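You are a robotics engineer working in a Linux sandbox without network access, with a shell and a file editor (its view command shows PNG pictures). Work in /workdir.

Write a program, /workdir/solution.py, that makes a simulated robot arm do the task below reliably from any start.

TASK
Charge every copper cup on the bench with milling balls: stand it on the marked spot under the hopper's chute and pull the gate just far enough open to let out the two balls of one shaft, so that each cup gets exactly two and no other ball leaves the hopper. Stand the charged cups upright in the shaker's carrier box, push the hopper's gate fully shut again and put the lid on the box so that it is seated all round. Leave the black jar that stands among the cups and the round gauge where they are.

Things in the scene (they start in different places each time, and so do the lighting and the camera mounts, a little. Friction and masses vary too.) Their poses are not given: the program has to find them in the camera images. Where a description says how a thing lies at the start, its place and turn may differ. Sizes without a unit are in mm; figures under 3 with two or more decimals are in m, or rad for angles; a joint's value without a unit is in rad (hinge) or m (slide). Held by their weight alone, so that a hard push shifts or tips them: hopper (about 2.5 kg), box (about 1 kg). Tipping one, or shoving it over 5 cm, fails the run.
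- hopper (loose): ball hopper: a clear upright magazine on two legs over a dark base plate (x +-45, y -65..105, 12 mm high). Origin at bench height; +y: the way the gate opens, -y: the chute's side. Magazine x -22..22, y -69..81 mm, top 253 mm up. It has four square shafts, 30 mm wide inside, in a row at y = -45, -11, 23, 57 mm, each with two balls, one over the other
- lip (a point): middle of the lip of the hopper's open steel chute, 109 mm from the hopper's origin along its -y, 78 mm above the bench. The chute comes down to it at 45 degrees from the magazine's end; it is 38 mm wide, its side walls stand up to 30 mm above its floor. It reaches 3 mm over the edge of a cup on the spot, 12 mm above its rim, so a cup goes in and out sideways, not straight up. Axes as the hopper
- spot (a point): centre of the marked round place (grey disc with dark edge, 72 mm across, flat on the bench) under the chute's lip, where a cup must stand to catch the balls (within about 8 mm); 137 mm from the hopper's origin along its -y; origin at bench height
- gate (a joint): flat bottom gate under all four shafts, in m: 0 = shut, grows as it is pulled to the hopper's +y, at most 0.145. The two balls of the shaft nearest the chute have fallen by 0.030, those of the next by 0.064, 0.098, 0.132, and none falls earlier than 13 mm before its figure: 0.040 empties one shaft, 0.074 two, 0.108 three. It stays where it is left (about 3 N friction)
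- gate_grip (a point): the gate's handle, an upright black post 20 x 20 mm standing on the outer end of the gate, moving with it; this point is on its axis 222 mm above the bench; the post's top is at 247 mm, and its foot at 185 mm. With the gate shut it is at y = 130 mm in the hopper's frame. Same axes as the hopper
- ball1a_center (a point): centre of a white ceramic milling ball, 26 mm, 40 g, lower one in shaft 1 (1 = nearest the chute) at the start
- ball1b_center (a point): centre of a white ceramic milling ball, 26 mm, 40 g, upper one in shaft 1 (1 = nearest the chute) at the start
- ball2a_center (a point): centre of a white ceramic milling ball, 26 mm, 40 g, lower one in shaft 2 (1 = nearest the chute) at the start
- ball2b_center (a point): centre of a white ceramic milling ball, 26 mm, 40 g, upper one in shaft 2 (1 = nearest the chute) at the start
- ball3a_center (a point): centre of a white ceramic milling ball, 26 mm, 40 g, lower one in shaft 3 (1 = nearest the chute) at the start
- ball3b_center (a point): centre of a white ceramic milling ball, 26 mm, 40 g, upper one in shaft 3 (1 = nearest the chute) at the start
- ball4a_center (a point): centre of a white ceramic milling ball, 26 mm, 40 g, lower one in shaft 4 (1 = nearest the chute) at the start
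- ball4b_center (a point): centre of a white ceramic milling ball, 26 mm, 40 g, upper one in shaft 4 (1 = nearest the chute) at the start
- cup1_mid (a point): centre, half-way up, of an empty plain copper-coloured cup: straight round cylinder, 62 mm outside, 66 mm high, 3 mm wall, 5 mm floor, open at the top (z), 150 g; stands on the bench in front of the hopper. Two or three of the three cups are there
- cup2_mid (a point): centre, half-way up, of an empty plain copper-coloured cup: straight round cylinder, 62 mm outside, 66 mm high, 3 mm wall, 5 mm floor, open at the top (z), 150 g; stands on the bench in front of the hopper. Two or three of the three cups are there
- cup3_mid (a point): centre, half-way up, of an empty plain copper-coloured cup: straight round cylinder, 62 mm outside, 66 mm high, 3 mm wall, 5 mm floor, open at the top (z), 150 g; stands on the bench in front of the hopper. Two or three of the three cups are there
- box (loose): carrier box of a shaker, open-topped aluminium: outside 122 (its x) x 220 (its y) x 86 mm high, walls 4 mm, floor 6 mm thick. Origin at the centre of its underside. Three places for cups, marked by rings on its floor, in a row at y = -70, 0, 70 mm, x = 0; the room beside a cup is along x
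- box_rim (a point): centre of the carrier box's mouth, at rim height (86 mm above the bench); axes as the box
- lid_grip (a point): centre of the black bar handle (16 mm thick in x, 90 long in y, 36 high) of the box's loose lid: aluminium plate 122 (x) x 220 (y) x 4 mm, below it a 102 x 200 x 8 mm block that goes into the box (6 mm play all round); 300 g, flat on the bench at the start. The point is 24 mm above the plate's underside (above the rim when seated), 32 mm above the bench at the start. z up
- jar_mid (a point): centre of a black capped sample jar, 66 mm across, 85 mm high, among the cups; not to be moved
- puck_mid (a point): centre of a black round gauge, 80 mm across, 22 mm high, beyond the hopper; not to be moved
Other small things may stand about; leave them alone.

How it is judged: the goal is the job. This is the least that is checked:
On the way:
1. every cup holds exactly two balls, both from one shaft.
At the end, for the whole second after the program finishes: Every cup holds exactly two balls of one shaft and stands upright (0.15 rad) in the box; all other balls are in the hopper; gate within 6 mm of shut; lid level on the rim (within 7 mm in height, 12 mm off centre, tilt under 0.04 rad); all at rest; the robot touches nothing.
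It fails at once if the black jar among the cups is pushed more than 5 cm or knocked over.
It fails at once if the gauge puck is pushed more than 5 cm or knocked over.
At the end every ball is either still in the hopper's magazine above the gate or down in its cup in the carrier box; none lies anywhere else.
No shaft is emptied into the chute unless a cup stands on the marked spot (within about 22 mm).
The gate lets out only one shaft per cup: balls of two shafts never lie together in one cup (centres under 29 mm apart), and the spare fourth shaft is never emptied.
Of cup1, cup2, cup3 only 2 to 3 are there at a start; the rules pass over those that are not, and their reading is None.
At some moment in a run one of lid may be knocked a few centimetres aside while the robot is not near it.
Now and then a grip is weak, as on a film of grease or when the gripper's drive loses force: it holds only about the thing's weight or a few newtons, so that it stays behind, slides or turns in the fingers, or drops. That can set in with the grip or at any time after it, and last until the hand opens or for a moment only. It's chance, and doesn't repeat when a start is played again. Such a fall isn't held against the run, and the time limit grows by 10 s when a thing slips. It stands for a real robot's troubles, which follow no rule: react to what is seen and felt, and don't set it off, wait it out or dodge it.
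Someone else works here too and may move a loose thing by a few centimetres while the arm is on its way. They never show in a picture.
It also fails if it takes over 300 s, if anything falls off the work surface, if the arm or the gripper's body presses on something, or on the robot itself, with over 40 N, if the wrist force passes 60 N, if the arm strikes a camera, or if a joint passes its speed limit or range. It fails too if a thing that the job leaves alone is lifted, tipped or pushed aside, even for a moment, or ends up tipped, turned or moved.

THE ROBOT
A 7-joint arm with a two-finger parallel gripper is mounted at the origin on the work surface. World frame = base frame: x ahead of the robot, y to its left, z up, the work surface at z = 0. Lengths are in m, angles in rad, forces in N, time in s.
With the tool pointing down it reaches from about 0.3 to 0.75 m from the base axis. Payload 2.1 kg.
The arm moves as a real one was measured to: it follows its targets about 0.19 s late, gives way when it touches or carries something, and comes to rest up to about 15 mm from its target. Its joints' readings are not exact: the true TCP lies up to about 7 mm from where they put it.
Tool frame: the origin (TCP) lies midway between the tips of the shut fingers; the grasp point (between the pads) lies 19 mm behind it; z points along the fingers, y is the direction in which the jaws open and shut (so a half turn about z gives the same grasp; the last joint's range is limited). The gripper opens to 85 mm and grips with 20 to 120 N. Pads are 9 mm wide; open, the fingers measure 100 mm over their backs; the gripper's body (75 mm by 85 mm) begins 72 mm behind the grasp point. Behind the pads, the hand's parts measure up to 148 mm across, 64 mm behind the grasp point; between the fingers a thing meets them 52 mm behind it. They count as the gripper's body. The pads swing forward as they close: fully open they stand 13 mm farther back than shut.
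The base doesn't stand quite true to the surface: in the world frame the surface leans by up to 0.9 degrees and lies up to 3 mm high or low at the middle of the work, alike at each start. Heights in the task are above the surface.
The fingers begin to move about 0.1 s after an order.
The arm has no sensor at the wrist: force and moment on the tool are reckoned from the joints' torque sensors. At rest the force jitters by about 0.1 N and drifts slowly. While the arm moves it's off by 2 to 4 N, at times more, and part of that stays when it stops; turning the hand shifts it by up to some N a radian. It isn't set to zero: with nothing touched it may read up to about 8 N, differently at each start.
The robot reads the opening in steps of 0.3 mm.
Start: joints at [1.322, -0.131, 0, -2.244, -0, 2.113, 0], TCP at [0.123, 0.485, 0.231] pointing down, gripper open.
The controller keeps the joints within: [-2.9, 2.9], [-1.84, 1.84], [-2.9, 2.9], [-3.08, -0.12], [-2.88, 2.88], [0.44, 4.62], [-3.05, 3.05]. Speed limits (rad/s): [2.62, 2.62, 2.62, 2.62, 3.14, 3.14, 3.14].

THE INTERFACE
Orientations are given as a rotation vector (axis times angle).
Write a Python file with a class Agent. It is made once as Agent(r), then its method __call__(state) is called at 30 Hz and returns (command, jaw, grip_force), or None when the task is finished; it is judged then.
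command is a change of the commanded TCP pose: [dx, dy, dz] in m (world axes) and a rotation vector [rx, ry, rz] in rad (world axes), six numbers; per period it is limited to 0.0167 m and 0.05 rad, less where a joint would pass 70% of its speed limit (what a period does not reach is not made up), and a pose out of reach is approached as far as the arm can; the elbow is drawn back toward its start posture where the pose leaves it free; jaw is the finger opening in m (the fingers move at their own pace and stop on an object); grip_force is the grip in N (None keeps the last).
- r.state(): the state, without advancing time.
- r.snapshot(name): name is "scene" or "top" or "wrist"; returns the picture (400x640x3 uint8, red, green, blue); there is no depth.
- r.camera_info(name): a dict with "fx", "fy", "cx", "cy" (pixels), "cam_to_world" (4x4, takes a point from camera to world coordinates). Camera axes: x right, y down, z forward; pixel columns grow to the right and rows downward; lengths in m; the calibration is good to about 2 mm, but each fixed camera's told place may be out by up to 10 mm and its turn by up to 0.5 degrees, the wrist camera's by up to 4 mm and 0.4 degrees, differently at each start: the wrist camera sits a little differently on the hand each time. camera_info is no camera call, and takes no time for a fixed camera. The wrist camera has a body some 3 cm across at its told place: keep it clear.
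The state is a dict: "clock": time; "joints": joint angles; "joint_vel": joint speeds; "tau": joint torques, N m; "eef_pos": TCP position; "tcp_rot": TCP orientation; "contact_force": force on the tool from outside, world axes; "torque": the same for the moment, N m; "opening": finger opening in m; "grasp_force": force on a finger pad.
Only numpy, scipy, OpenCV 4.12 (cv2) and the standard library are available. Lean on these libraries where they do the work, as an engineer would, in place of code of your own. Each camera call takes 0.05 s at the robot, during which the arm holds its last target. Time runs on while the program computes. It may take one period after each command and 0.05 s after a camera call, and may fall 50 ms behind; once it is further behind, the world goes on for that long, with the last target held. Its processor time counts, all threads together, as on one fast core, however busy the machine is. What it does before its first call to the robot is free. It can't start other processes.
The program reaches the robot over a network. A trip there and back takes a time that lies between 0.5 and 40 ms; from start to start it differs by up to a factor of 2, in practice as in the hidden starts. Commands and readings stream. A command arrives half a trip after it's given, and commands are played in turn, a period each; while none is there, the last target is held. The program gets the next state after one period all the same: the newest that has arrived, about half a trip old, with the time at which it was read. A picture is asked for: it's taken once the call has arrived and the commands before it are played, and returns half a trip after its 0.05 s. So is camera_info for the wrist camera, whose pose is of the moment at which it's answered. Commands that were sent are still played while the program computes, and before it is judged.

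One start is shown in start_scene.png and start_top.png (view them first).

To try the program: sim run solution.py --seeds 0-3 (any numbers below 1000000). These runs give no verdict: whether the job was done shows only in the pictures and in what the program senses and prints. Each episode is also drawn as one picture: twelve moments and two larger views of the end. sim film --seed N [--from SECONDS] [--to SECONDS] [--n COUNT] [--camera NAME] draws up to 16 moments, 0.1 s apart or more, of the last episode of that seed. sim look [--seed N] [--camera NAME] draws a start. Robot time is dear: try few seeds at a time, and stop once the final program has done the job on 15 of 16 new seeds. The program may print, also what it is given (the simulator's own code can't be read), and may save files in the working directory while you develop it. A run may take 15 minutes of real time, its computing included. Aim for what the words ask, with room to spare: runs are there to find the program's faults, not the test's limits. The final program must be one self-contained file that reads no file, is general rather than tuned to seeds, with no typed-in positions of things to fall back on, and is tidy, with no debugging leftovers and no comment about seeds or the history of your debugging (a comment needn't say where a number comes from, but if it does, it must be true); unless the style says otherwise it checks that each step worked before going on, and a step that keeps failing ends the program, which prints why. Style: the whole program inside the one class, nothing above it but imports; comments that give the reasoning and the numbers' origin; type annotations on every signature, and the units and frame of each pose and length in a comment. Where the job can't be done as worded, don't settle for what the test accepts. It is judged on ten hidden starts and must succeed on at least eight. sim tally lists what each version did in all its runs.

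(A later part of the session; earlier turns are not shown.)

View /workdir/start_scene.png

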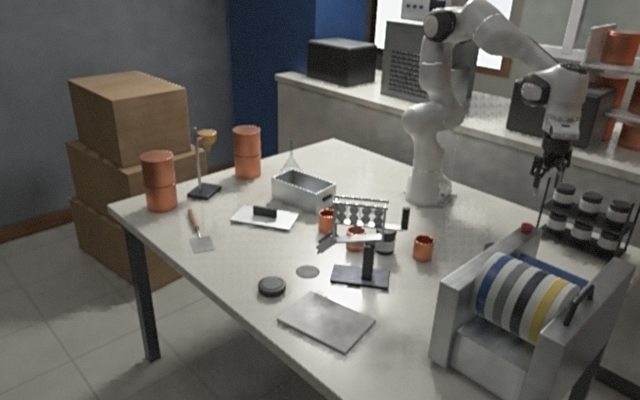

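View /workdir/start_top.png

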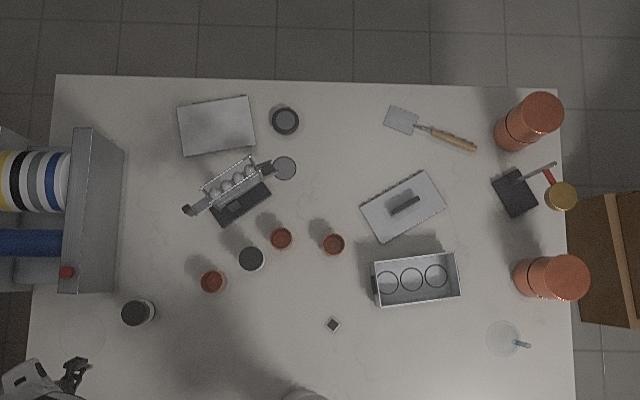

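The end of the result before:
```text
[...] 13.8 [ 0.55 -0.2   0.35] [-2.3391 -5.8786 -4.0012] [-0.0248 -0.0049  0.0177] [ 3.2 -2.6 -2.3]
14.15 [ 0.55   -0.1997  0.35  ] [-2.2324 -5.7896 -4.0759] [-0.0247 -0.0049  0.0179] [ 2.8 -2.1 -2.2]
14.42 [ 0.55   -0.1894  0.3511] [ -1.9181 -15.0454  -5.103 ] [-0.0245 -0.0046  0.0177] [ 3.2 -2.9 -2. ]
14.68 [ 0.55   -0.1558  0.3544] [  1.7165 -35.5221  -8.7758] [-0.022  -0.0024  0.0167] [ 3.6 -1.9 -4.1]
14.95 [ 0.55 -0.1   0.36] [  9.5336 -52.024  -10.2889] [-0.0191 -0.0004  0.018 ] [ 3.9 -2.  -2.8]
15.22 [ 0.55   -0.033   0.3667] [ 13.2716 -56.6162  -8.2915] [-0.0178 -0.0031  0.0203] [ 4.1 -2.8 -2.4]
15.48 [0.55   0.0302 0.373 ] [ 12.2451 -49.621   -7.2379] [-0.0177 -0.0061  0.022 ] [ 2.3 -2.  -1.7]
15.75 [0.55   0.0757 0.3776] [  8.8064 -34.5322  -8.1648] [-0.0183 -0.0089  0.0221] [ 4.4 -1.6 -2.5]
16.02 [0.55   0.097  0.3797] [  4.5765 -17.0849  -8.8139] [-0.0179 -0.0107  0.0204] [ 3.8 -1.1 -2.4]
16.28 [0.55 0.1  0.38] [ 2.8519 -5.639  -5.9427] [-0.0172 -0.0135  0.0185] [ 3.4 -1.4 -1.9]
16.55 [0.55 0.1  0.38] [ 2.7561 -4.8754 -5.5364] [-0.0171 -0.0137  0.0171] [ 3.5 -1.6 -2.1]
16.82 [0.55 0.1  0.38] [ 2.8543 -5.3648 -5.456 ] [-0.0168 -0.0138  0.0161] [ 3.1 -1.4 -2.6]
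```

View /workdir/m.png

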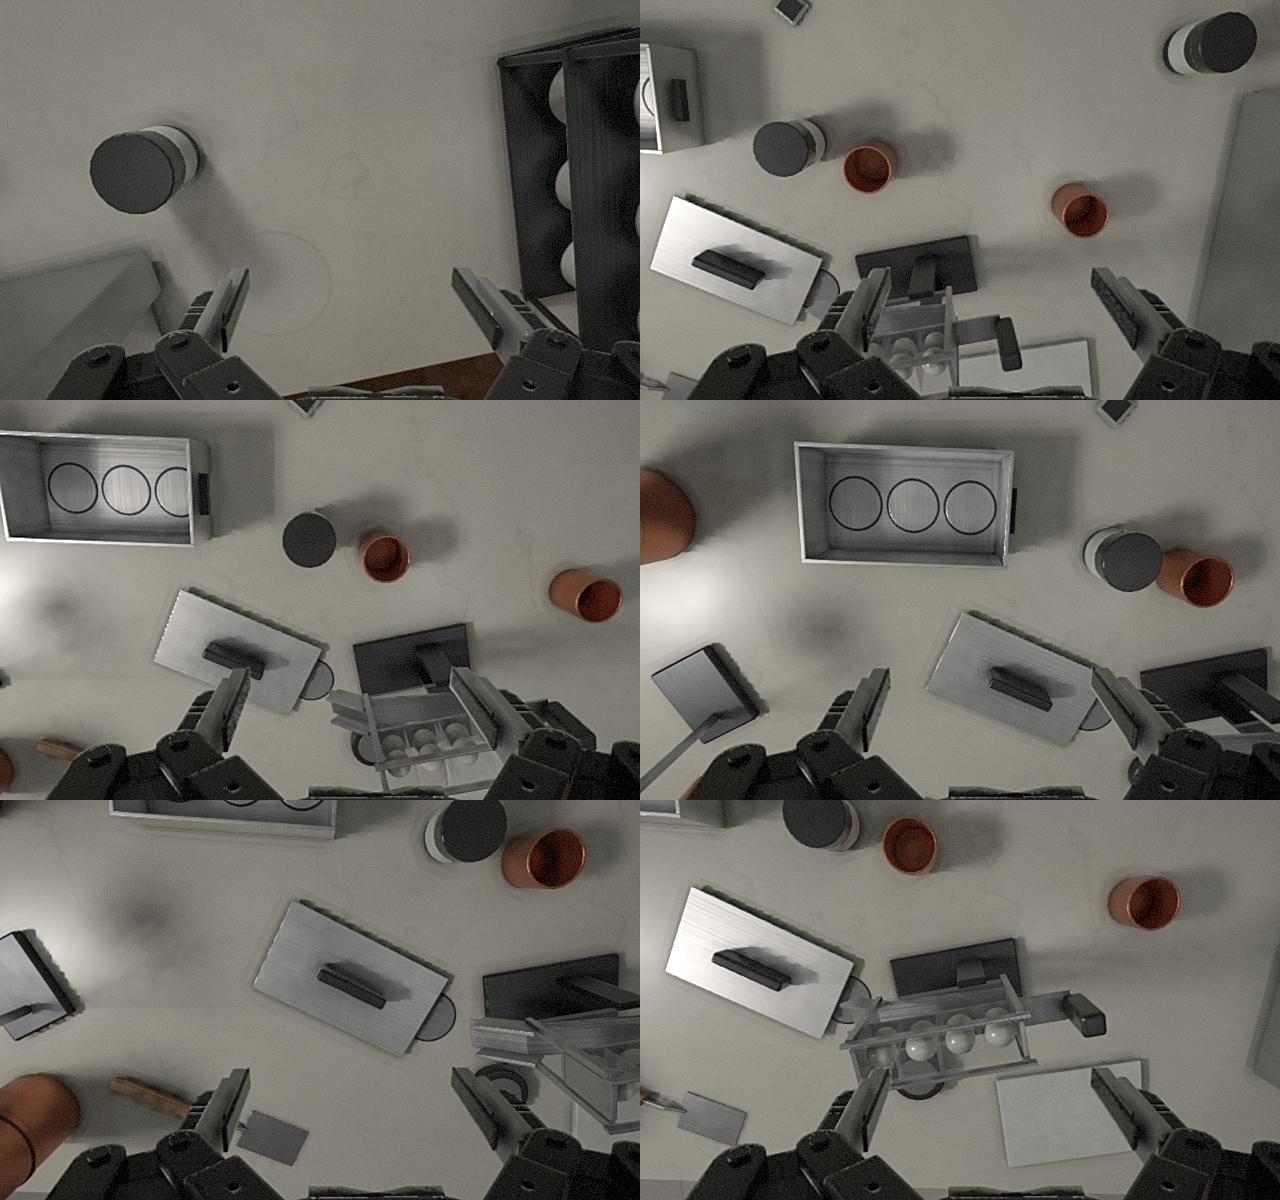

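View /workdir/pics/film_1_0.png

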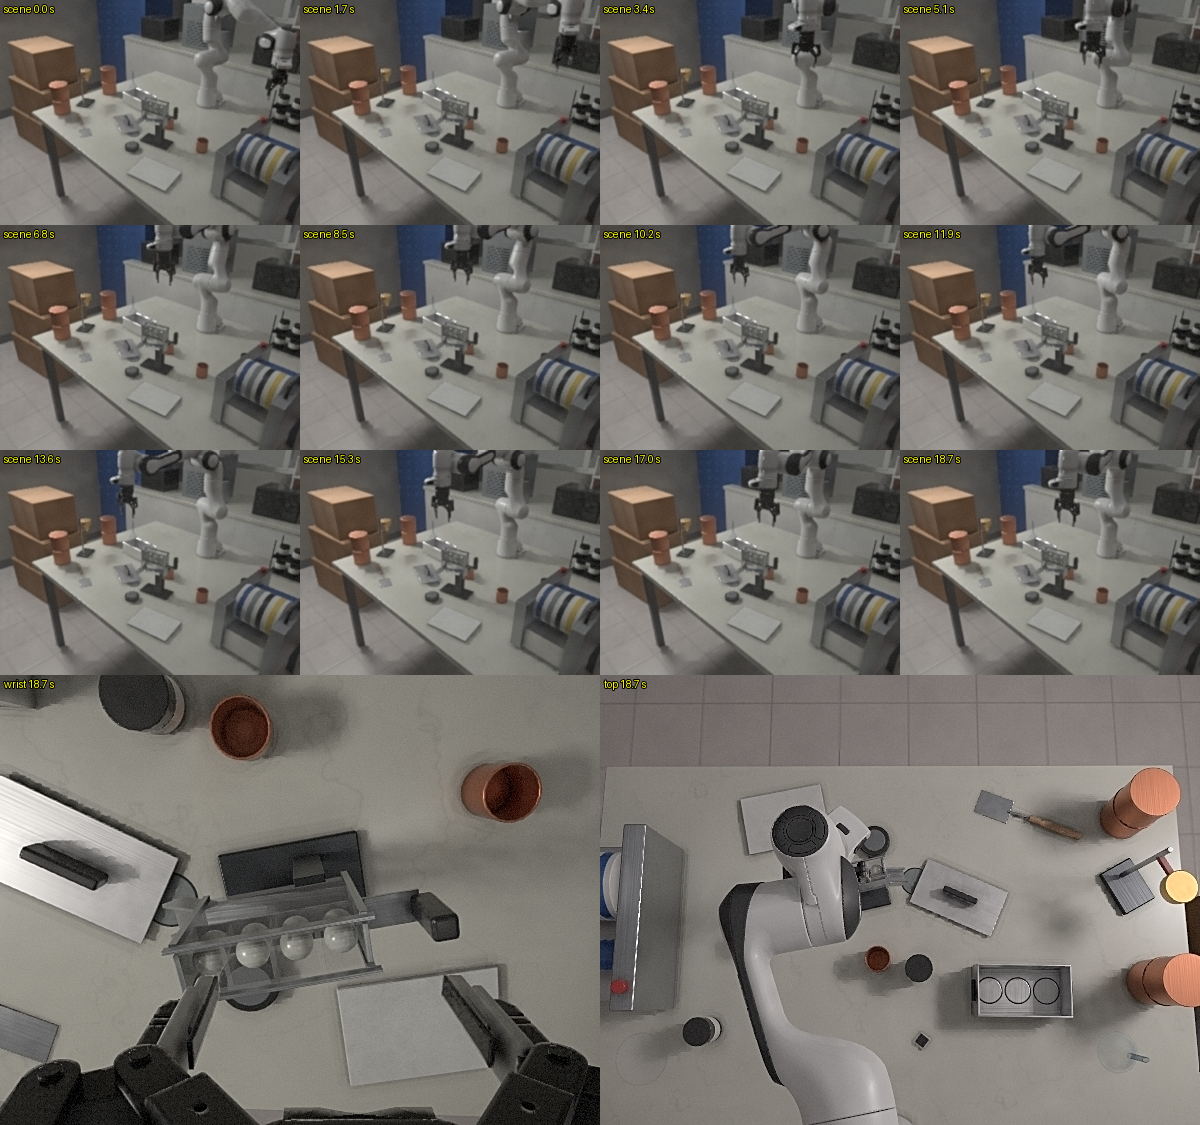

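```bash
cd /workdir; time (for s in $(seq 6 35); do sim look --seed $s --camera top >/dev/null; done); python3 -c "
import cv2,numpy as np
I=[cv2.resize(cv2.imread(f'pics/look_{i}.png')[80:340,130:510],None,fx=1.1,fy=1.1) for i in range(7,37)]
for k,im in enumerate(I): cv2.putText(im,str(k+6),(5,20),0,0.7,(0,255,255),2)
cv2.imwrite('m.png',np.vstack([np.hstack(I[i:i+3]) for i in range(0,15,3)]))
cv2.imwrite('m2.png',np.vstack([np.hstack(I[i:i+3]) for i in range(15,30,3)]))"
```

View /workdir/m.png

View /workdir/m2.png

```text

real	1m24.181s
user	0m1.096s
sys	0m0.450s
```

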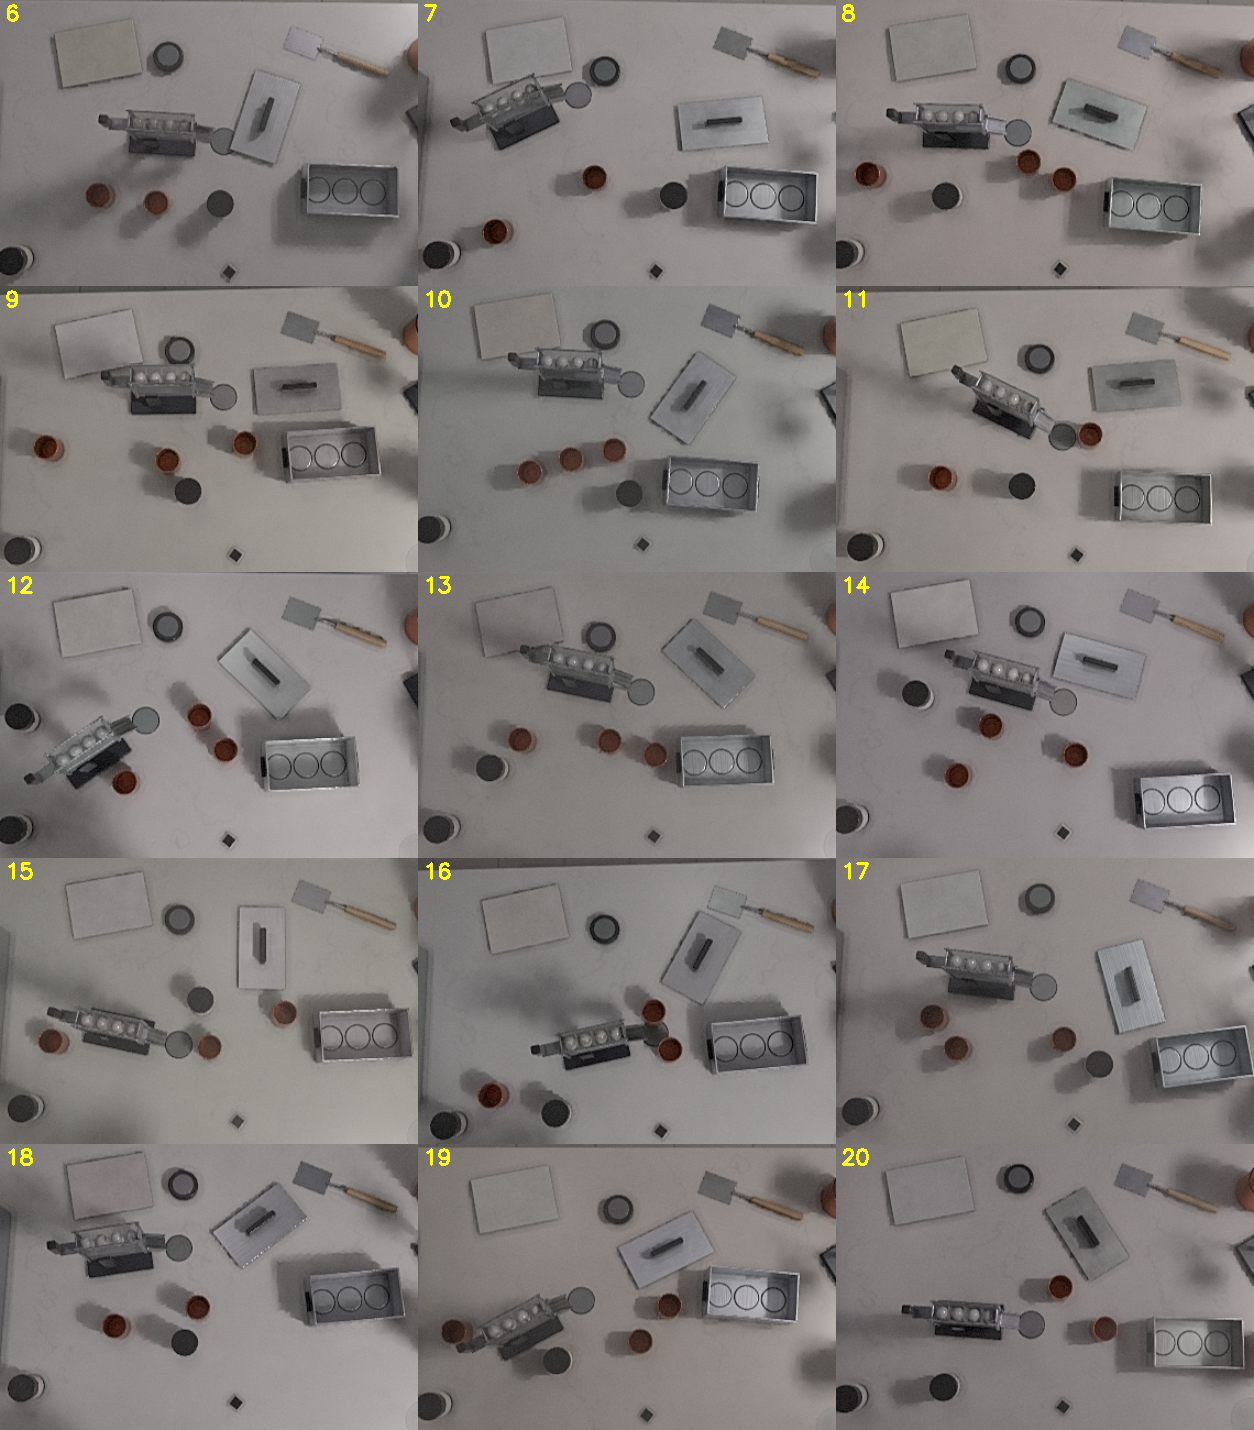

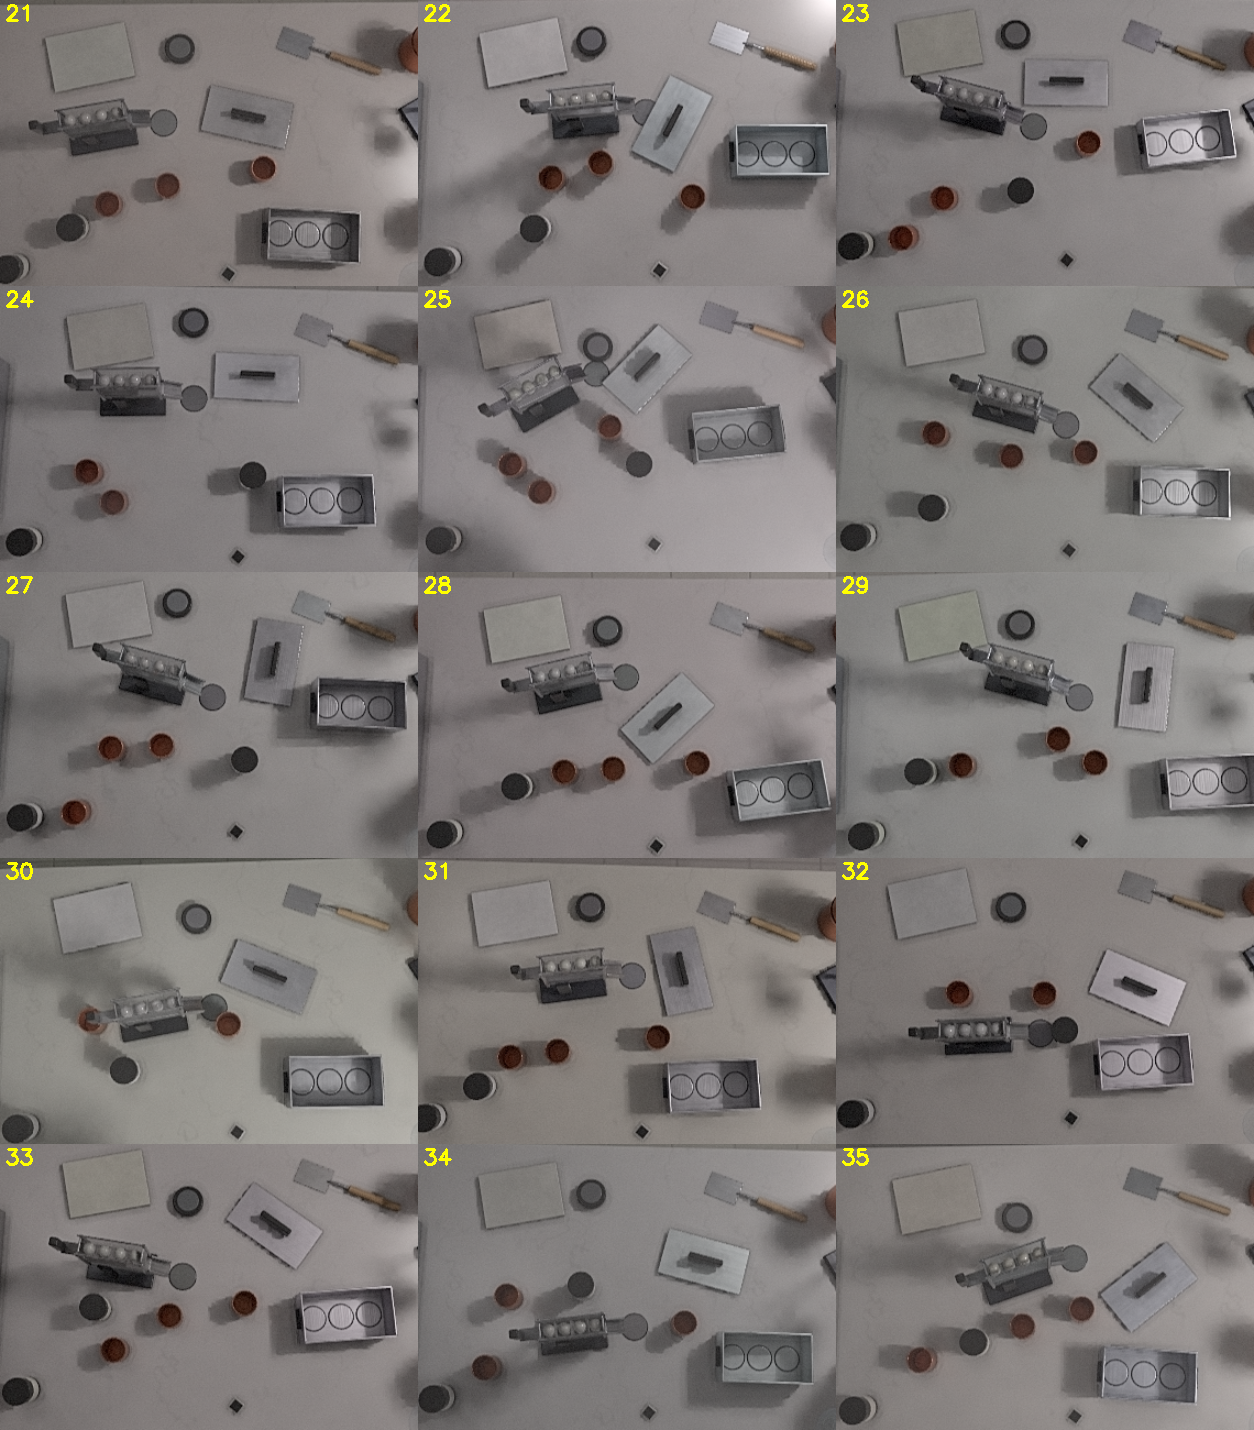

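```bash
cd /workdir; cat > probe2.py <<'E'
import numpy as np, cv2, pickle, time, os
from scipy.spatial.transform import Rotation as R
class Agent:
    def __init__(s,r):
        s.r=r; s.g=s.run(); s.rec=[]; s.log=[]; s.jaw=0.085; s.first=True; s.off=np.zeros(6); s.hist=[]; s.ki=2.0
    def __call__(s,st):
        s.st=st
        if s.first:
            s.first=False; s.p=np.array(st['eef_pos']); s.R=R.from_rotvec(st['tcp_rot']); s.cp=s.p.copy(); s.cR=s.R; s.fp=s.p.copy(); s.fR=s.R
        try: next(s.g)
        except StopIteration: return None
        s.hist.append((s.p.copy(),s.R))
        hp,hR=s.hist[max(0,len(s.hist)-3)]
        a=0.2
        s.fp=s.fp+a*(hp-s.fp); s.fR=R.from_rotvec(a*(hR*s.fR.inv()).as_rotvec())*s.fR
        e=np.r_[s.fp-st['eef_pos'],(s.fR*R.from_rotvec(st['tcp_rot']).inv()).as_rotvec()]
        s.off=np.clip(s.off+s.ki/30*e,[-.02]*3+[-.08]*3,[.02]*3+[.08]*3)
        pn=s.p+s.off[:3]; Rn=R.from_rotvec(s.off[3:])*s.R
        c=np.r_[pn-s.cp,(Rn*s.cR.inv()).as_rotvec()]; s.cp=pn; s.cR=Rn
        s.log.append((dict(st),s.p.copy(),s.R.as_rotvec(),s.off.copy(),e))
        return c,s.jaw,None
    def snap(s,n):
        im=s.r.snapshot(n); ci=s.r.camera_info(n); s.rec.append((n,im,ci,s.r.state()))
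    def wait(s,t):
        for i in range(int(t*30)): yield
    def move(s,p,Rt,T,wait=1.5):
        p0=s.p.copy(); R0=s.R; rv=(Rt*R0.inv()).as_rotvec(); n=int(T*30)
        for i in range(1,n+1):
            u=i/n; u=u**3*(10-15*u+6*u*u)
            s.p=p0+(np.array(p)-p0)*u; s.R=R.from_rotvec(rv*u)*R0
            yield
        yield from s.wait(wait)
    def run(s):
        for n in ('top','scene','wrist'): s.snap(n)
        D=lambda a,t=0:R.from_euler('z',a)*R.from_euler('y',t)*R.from_euler('x',np.pi)
        yield from s.move([0.2,0.42,0.4],s.R,1.2,0)
        for p,a,t,ki in (([0.58,0.12,0.33],0,0,2),([0.48,0.12,0.3],0,-0.5,2),([0.40,0.08,0.15],0,-0.8,3),([0.45,0.0,0.3],0.5,0,3),([0.58,-0.08,0.16],1.57,-0.4,4),([0.58,-0.08,0.30],1.57,0,4)):
            s.ki=ki
            yield from s.move(p,D(a,t),2.2,2)
            s.snap('wrist'); print(np.round(s.st['eef_pos']-s.p,4),np.round(s.st['joints'],2),np.round(s.st['contact_force'],1))
        s.ki=2
        yield from s.move([0.5,0,0.55],D(0,-0.5),2.5,0)
        yield from s.move([0.62,0,0.85],D(0,-1.57-0.3),3)
        for j in (0.085,0.062,0.02,0):
            s.jaw=j; yield from s.wait(0.8); s.snap('top'); s.snap('wrist')
        s.jaw=0.085
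        yield from s.move([0.62,0,0.85],D(0,-1.57-0.3)*R.from_euler('z',1.57),2)
        s.snap('top')
        pickle.dump((s.rec,s.log),open(f'/workdir/data/q.pkl','wb'))
E
sim run probe2.py --seeds 3;  python3 -c "
import cv2,numpy as np,pickle
rec,log=pickle.load(open('data/q.pkl','rb'))
I=[r[1][...,::-1] for r in rec if r[0]=='wrist'][1:]
cv2.imwrite('m.png',np.vstack([np.hstack(I[i:i+2]) for i in (0,2,4)]))
T=[r[1][...,::-1] for r in rec if r[0]=='top'][1:]
cv2.imwrite('m2.png',np.vstack([np.hstack([T[0],T[1]]),np.hstack([T[3],T[4]]),np.hstack([I[7],I[9]])]))
np.set_printoptions(precision=1,suppress=True,linewidth=150)
for st,p,rv,off,e in log[:800:6]: print('%.2f'%st['clock'],(st['eef_pos']-p)*1000,e*1000,off*1000)
"; python3 -c "import matplotlib"
```

View /workdir/m.png

View /workdir/m2.png

```text
seed 3: stopped at 11.97 s: the arm or the gripper's body pressed on something with over 40 N (11.97 s)
  peaks (forces smoothed over 0.04 s; joint_speed as a share of its limit): {'wrist_N': 2.06, 'joint_speed': 0.71}; upsets: ['cup1 was moved 25 mm at 11.0 s']
  printed:
    [-0.0037  0.0023  0.0004] [ 0.38  0.09 -0.19 -1.72  0.03  1.8   0.19] [ 1.9  0.  -0.6]
    [ 0.0025 -0.0002 -0.0001] [ 0.24 -0.54  0.05 -2.64 -0.22  2.58  0.45] [-0.2  0.1  0.1]
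seed 3 drawn, picture: /workdir/pics/film_2_3.png
1 run
Traceback (most recent call last):
  File "<string>", line 3, in <module>
    rec,log=pickle.load(open('data/q.pkl','rb'))
                        ~~~~^^^^^^^^^^^^^^^^^^^
FileNotFoundError: [Errno 2] No such file or directory: 'data/q.pkl'
Traceback (most recent call last):
  File "<string>", line 1, in <module>
    import matplotlib
ModuleNotFoundError: No module named 'matplotlib'
```

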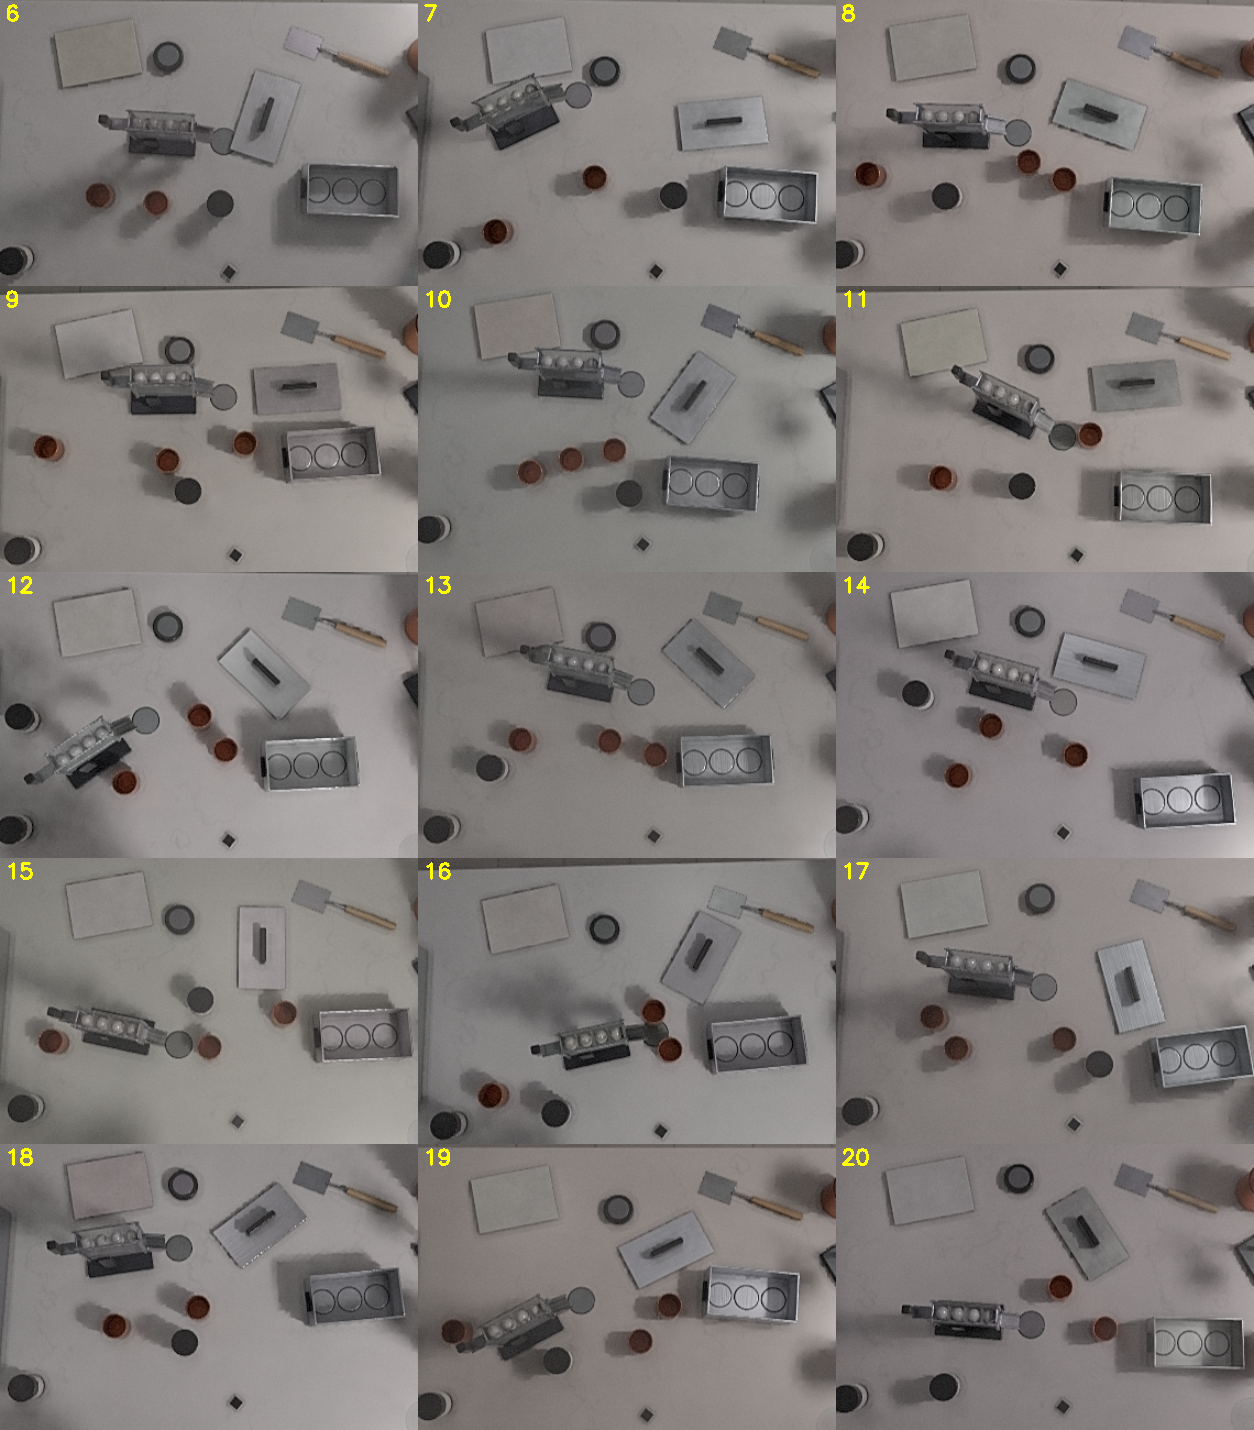

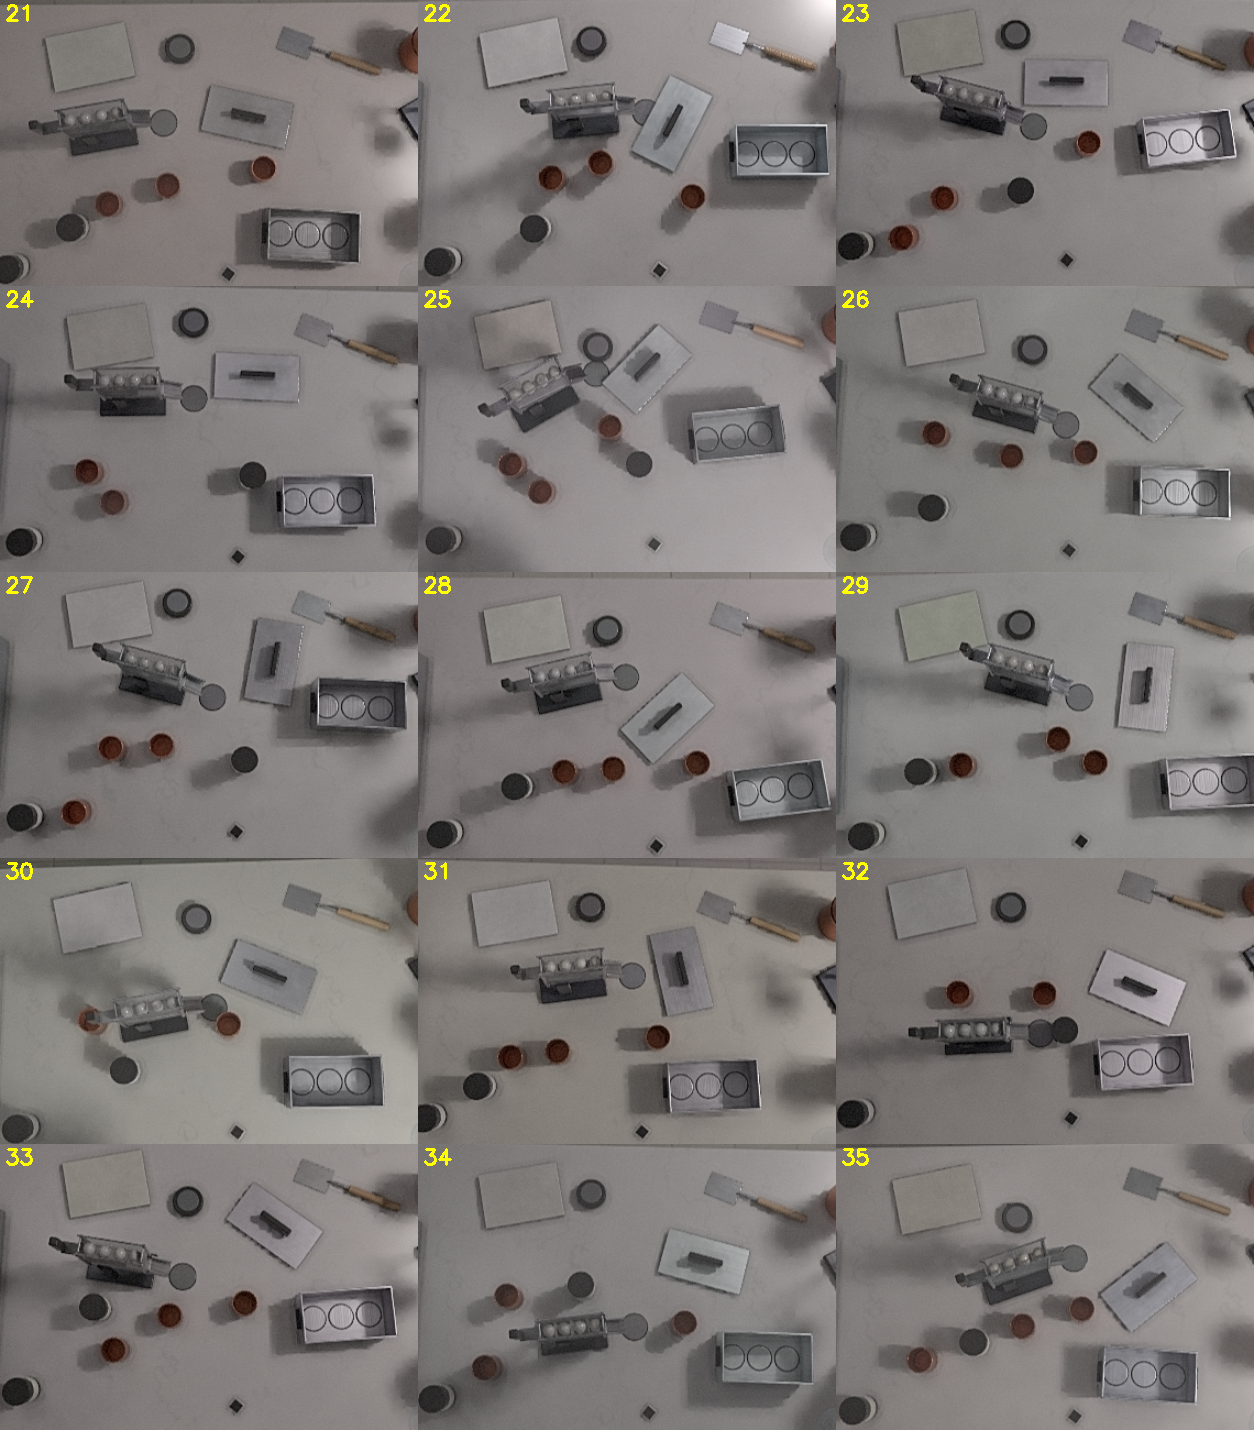

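```bash
cd /workdir; cat > kin.py <<'E'
import numpy as np
from scipy.spatial.transform import Rotation as R
A=[0,0,0,0.0825,-0.0825,0,0.088]; Dd=[0.333,0,0.316,0,0.384,0,0]; AL=np.array([0,-1,1,1,-1,1,1])*np.pi/2
def frames(q):
    T=np.eye(4); out=[]
    for a,d,al,t in zip(A,Dd,AL,q):
        ca,sa,c,s=np.cos(al),np.sin(al),np.cos(t),np.sin(t)
        T=T@np.array([[c,-s,0,a],[s*ca,c*ca,-sa,-d*sa],[s*sa,c*sa,ca,d*ca],[0,0,0,1]]); out.append(T)
    return out
Q0=np.array([1.322,-0.131,0,-2.244,0,2.113,0])
def ik(p,Rm,L,q=None):
    q=Q0.copy() if q is None else q.copy()
    for i in range(200):
        F=frames(q); T=F[-1]; t=T[:3,3]+T[:3,2]*L
        e=np.r_[p-t,R.from_matrix(Rm@T[:3,:3].T).as_rotvec()]
        J=np.array([np.r_[np.cross(f[:3,2],t-f[:3,3]),f[:3,2]] for f in F]).T
        Ji=J.T@np.linalg.inv(J@J.T+1e-4*np.eye(6))
        dq=Ji@e+0.1*(np.eye(7)-Ji@J)@(Q0-q)
        q+=dq*min(1,0.2/np.abs(dq).max())
    return q,np.abs(e).max()
if __name__=='__main__':
    import pickle
    np.set_printoptions(precision=3,suppress=True,linewidth=150)
    rec,log=pickle.load(open('data/p0.pkl','rb'))
    for n,im,ci,st in rec[2:8]:
        T=np.eye(4);T[:3,:3]=R.from_rotvec(st['tcp_rot']).as_matrix();T[:3,3]=st['eef_pos']
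        X=np.linalg.inv(frames(st['joints'])[-1])@T; print(X[:3].ravel()); L=X[2,3]
        print(st['joints'],ik(T[:3,3],T[:3,:3],L))
    D=lambda a,t=0:(R.from_euler('z',a)*R.from_euler('y',t)*R.from_euler('x',np.pi)).as_matrix()
    for p,a,t in (([0.40,0.08,0.15],0,-0.8),([0.48,0.12,0.3],0,-0.5),([0.58,-0.08,0.16],1.57,-0.4),([0.62,0,0.85],0,-1.87),([0.66,0,0.75],0,-1.67),([.35,0,.03],0,-.35),([.35,0,.03],0,.35),([.72,0,.03],0,.35),([.35,0,.03],1.57,.35),([.7,0,.03],1.57,.35),([.5,0,.03],1.57,-.6)):
        q,e=ik(np.array(p),D(a,t),L); print(p,a,t,q,round(e,4),frames(q)[5][:3,3])
E
python3 kin.py
```

View /workdir/pics/film_2_3.png

```text
[ 1.     0.    -0.    -0.    -0.     1.    -0.    -0.     0.     0.     1.     0.298]
[ 1.322 -0.132 -0.    -2.243 -0.     2.113  0.   ] (array([ 1.322, -0.132, -0.   , -2.243,  0.   ,  2.113,  0.   ]), np.float64(2.4624981359577802e-08))
[ 1.     0.    -0.    -0.    -0.     1.    -0.    -0.     0.     0.     1.     0.298]
[ 0.561 -0.374 -0.179 -2.053 -0.072  1.676  0.392] (array([ 0.786, -0.397, -0.36 , -2.051, -0.144,  1.667,  0.457]), np.float64(1.3539561368403064e-05))
[ 1.     0.    -0.    -0.    -0.     1.    -0.    -0.     0.     0.     1.     0.298]
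[ 0.118 -0.423 -0.184 -2.087 -0.09   1.674 -0.03 ] (array([ 0.593, -0.504, -0.544, -2.079, -0.268,  1.638,  0.135]), np.float64(1.4297488603820518e-05))
[ 1.     0.     0.     0.    -0.     1.    -0.    -0.    -0.     0.     1.     0.298]
[-0.301 -0.248 -0.205 -2.059 -0.073  1.807 -0.473] (array([ 0.47 , -0.395, -0.853, -2.048, -0.32 ,  1.758, -0.269]), np.float64(2.0359594893215593e-05))
[ 1.    -0.     0.     0.     0.     1.    -0.    -0.    -0.     0.     1.     0.298]
[-0.327  0.057 -0.023 -1.727 -0.021  1.797 -0.363] (array([ 0.418,  0.08 , -0.797, -1.727,  0.037,  1.797, -0.403]), np.float64(4.797161029446162e-05))
[ 1.    -0.    -0.     0.     0.     1.    -0.    -0.     0.     0.     1.     0.298]
[ 0.028 -0.016  0.149 -1.743 -0.016  1.738  0.164] (array([ 0.756, -0.019, -0.571, -1.743, -0.029,  1.738,  0.173]), np.float64(2.9619795240742874e-05))
[0.4, 0.08, 0.15] 0 -0.8 [ 0.772 -0.225 -0.12  -3.187  0.803  3.826 -0.205] 0.0001 [0.126 0.098 0.296]
[0.48, 0.12, 0.3] 0 -0.5 [ 0.484 -0.553 -0.19  -2.633 -0.428  2.531  0.595] 0.0 [0.273 0.071 0.527]
[0.58, -0.08, 0.16] 1.57 -0.4 [ 1.67  -1.045 -1.675 -1.892 -0.687  1.926 -1.36 ] 0.0001 [ 0.494 -0.213  0.428]
[0.62, 0, 0.85] 0 -1.87 [ 0.377 -0.363 -0.219 -2.066  0.311  3.617 -0.404] 0.0 [0.359 0.035 0.685]
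[0.66, 0, 0.75] 0 -1.67 [ 0.286 -0.321 -0.166 -2.15   0.329  3.529 -0.371] 0.0001 [0.371 0.032 0.639]
[0.35, 0, 0.03] 0 -0.35 [ 0.609 -0.113 -0.504 -3.147  0.335  3.412 -0.241] 0.0001 [0.167 0.021 0.281]
[0.35, 0, 0.03] 0 0.35 [ 0.649  0.128 -0.636 -2.542  0.103  2.292 -0.078] 0.0 [0.37  0.007 0.34 ]
[0.72, 0, 0.03] 0 0.35 [ 0.027  1.247 -0.08  -0.576  0.073  1.473 -0.019] 0.0205 [0.718 0.002 0.34 ]
[0.35, 0, 0.03] 1.57 0.35 [ 0.733 -0.064 -0.587 -2.791 -0.737  2.555 -0.765] 0.0 [0.289 0.043 0.332]
[0.7, 0, 0.03] 1.57 0.35 [ 0.318  0.769 -0.253 -1.533 -0.218  2.227 -1.302] 0.0001 [0.615 0.08  0.318]
[0.5, 0, 0.03] 1.57 -0.6 [ 1.572 -1.159 -1.881 -2.247 -0.734  2.288 -1.396] 0.0001 [ 0.413 -0.181  0.268]
```

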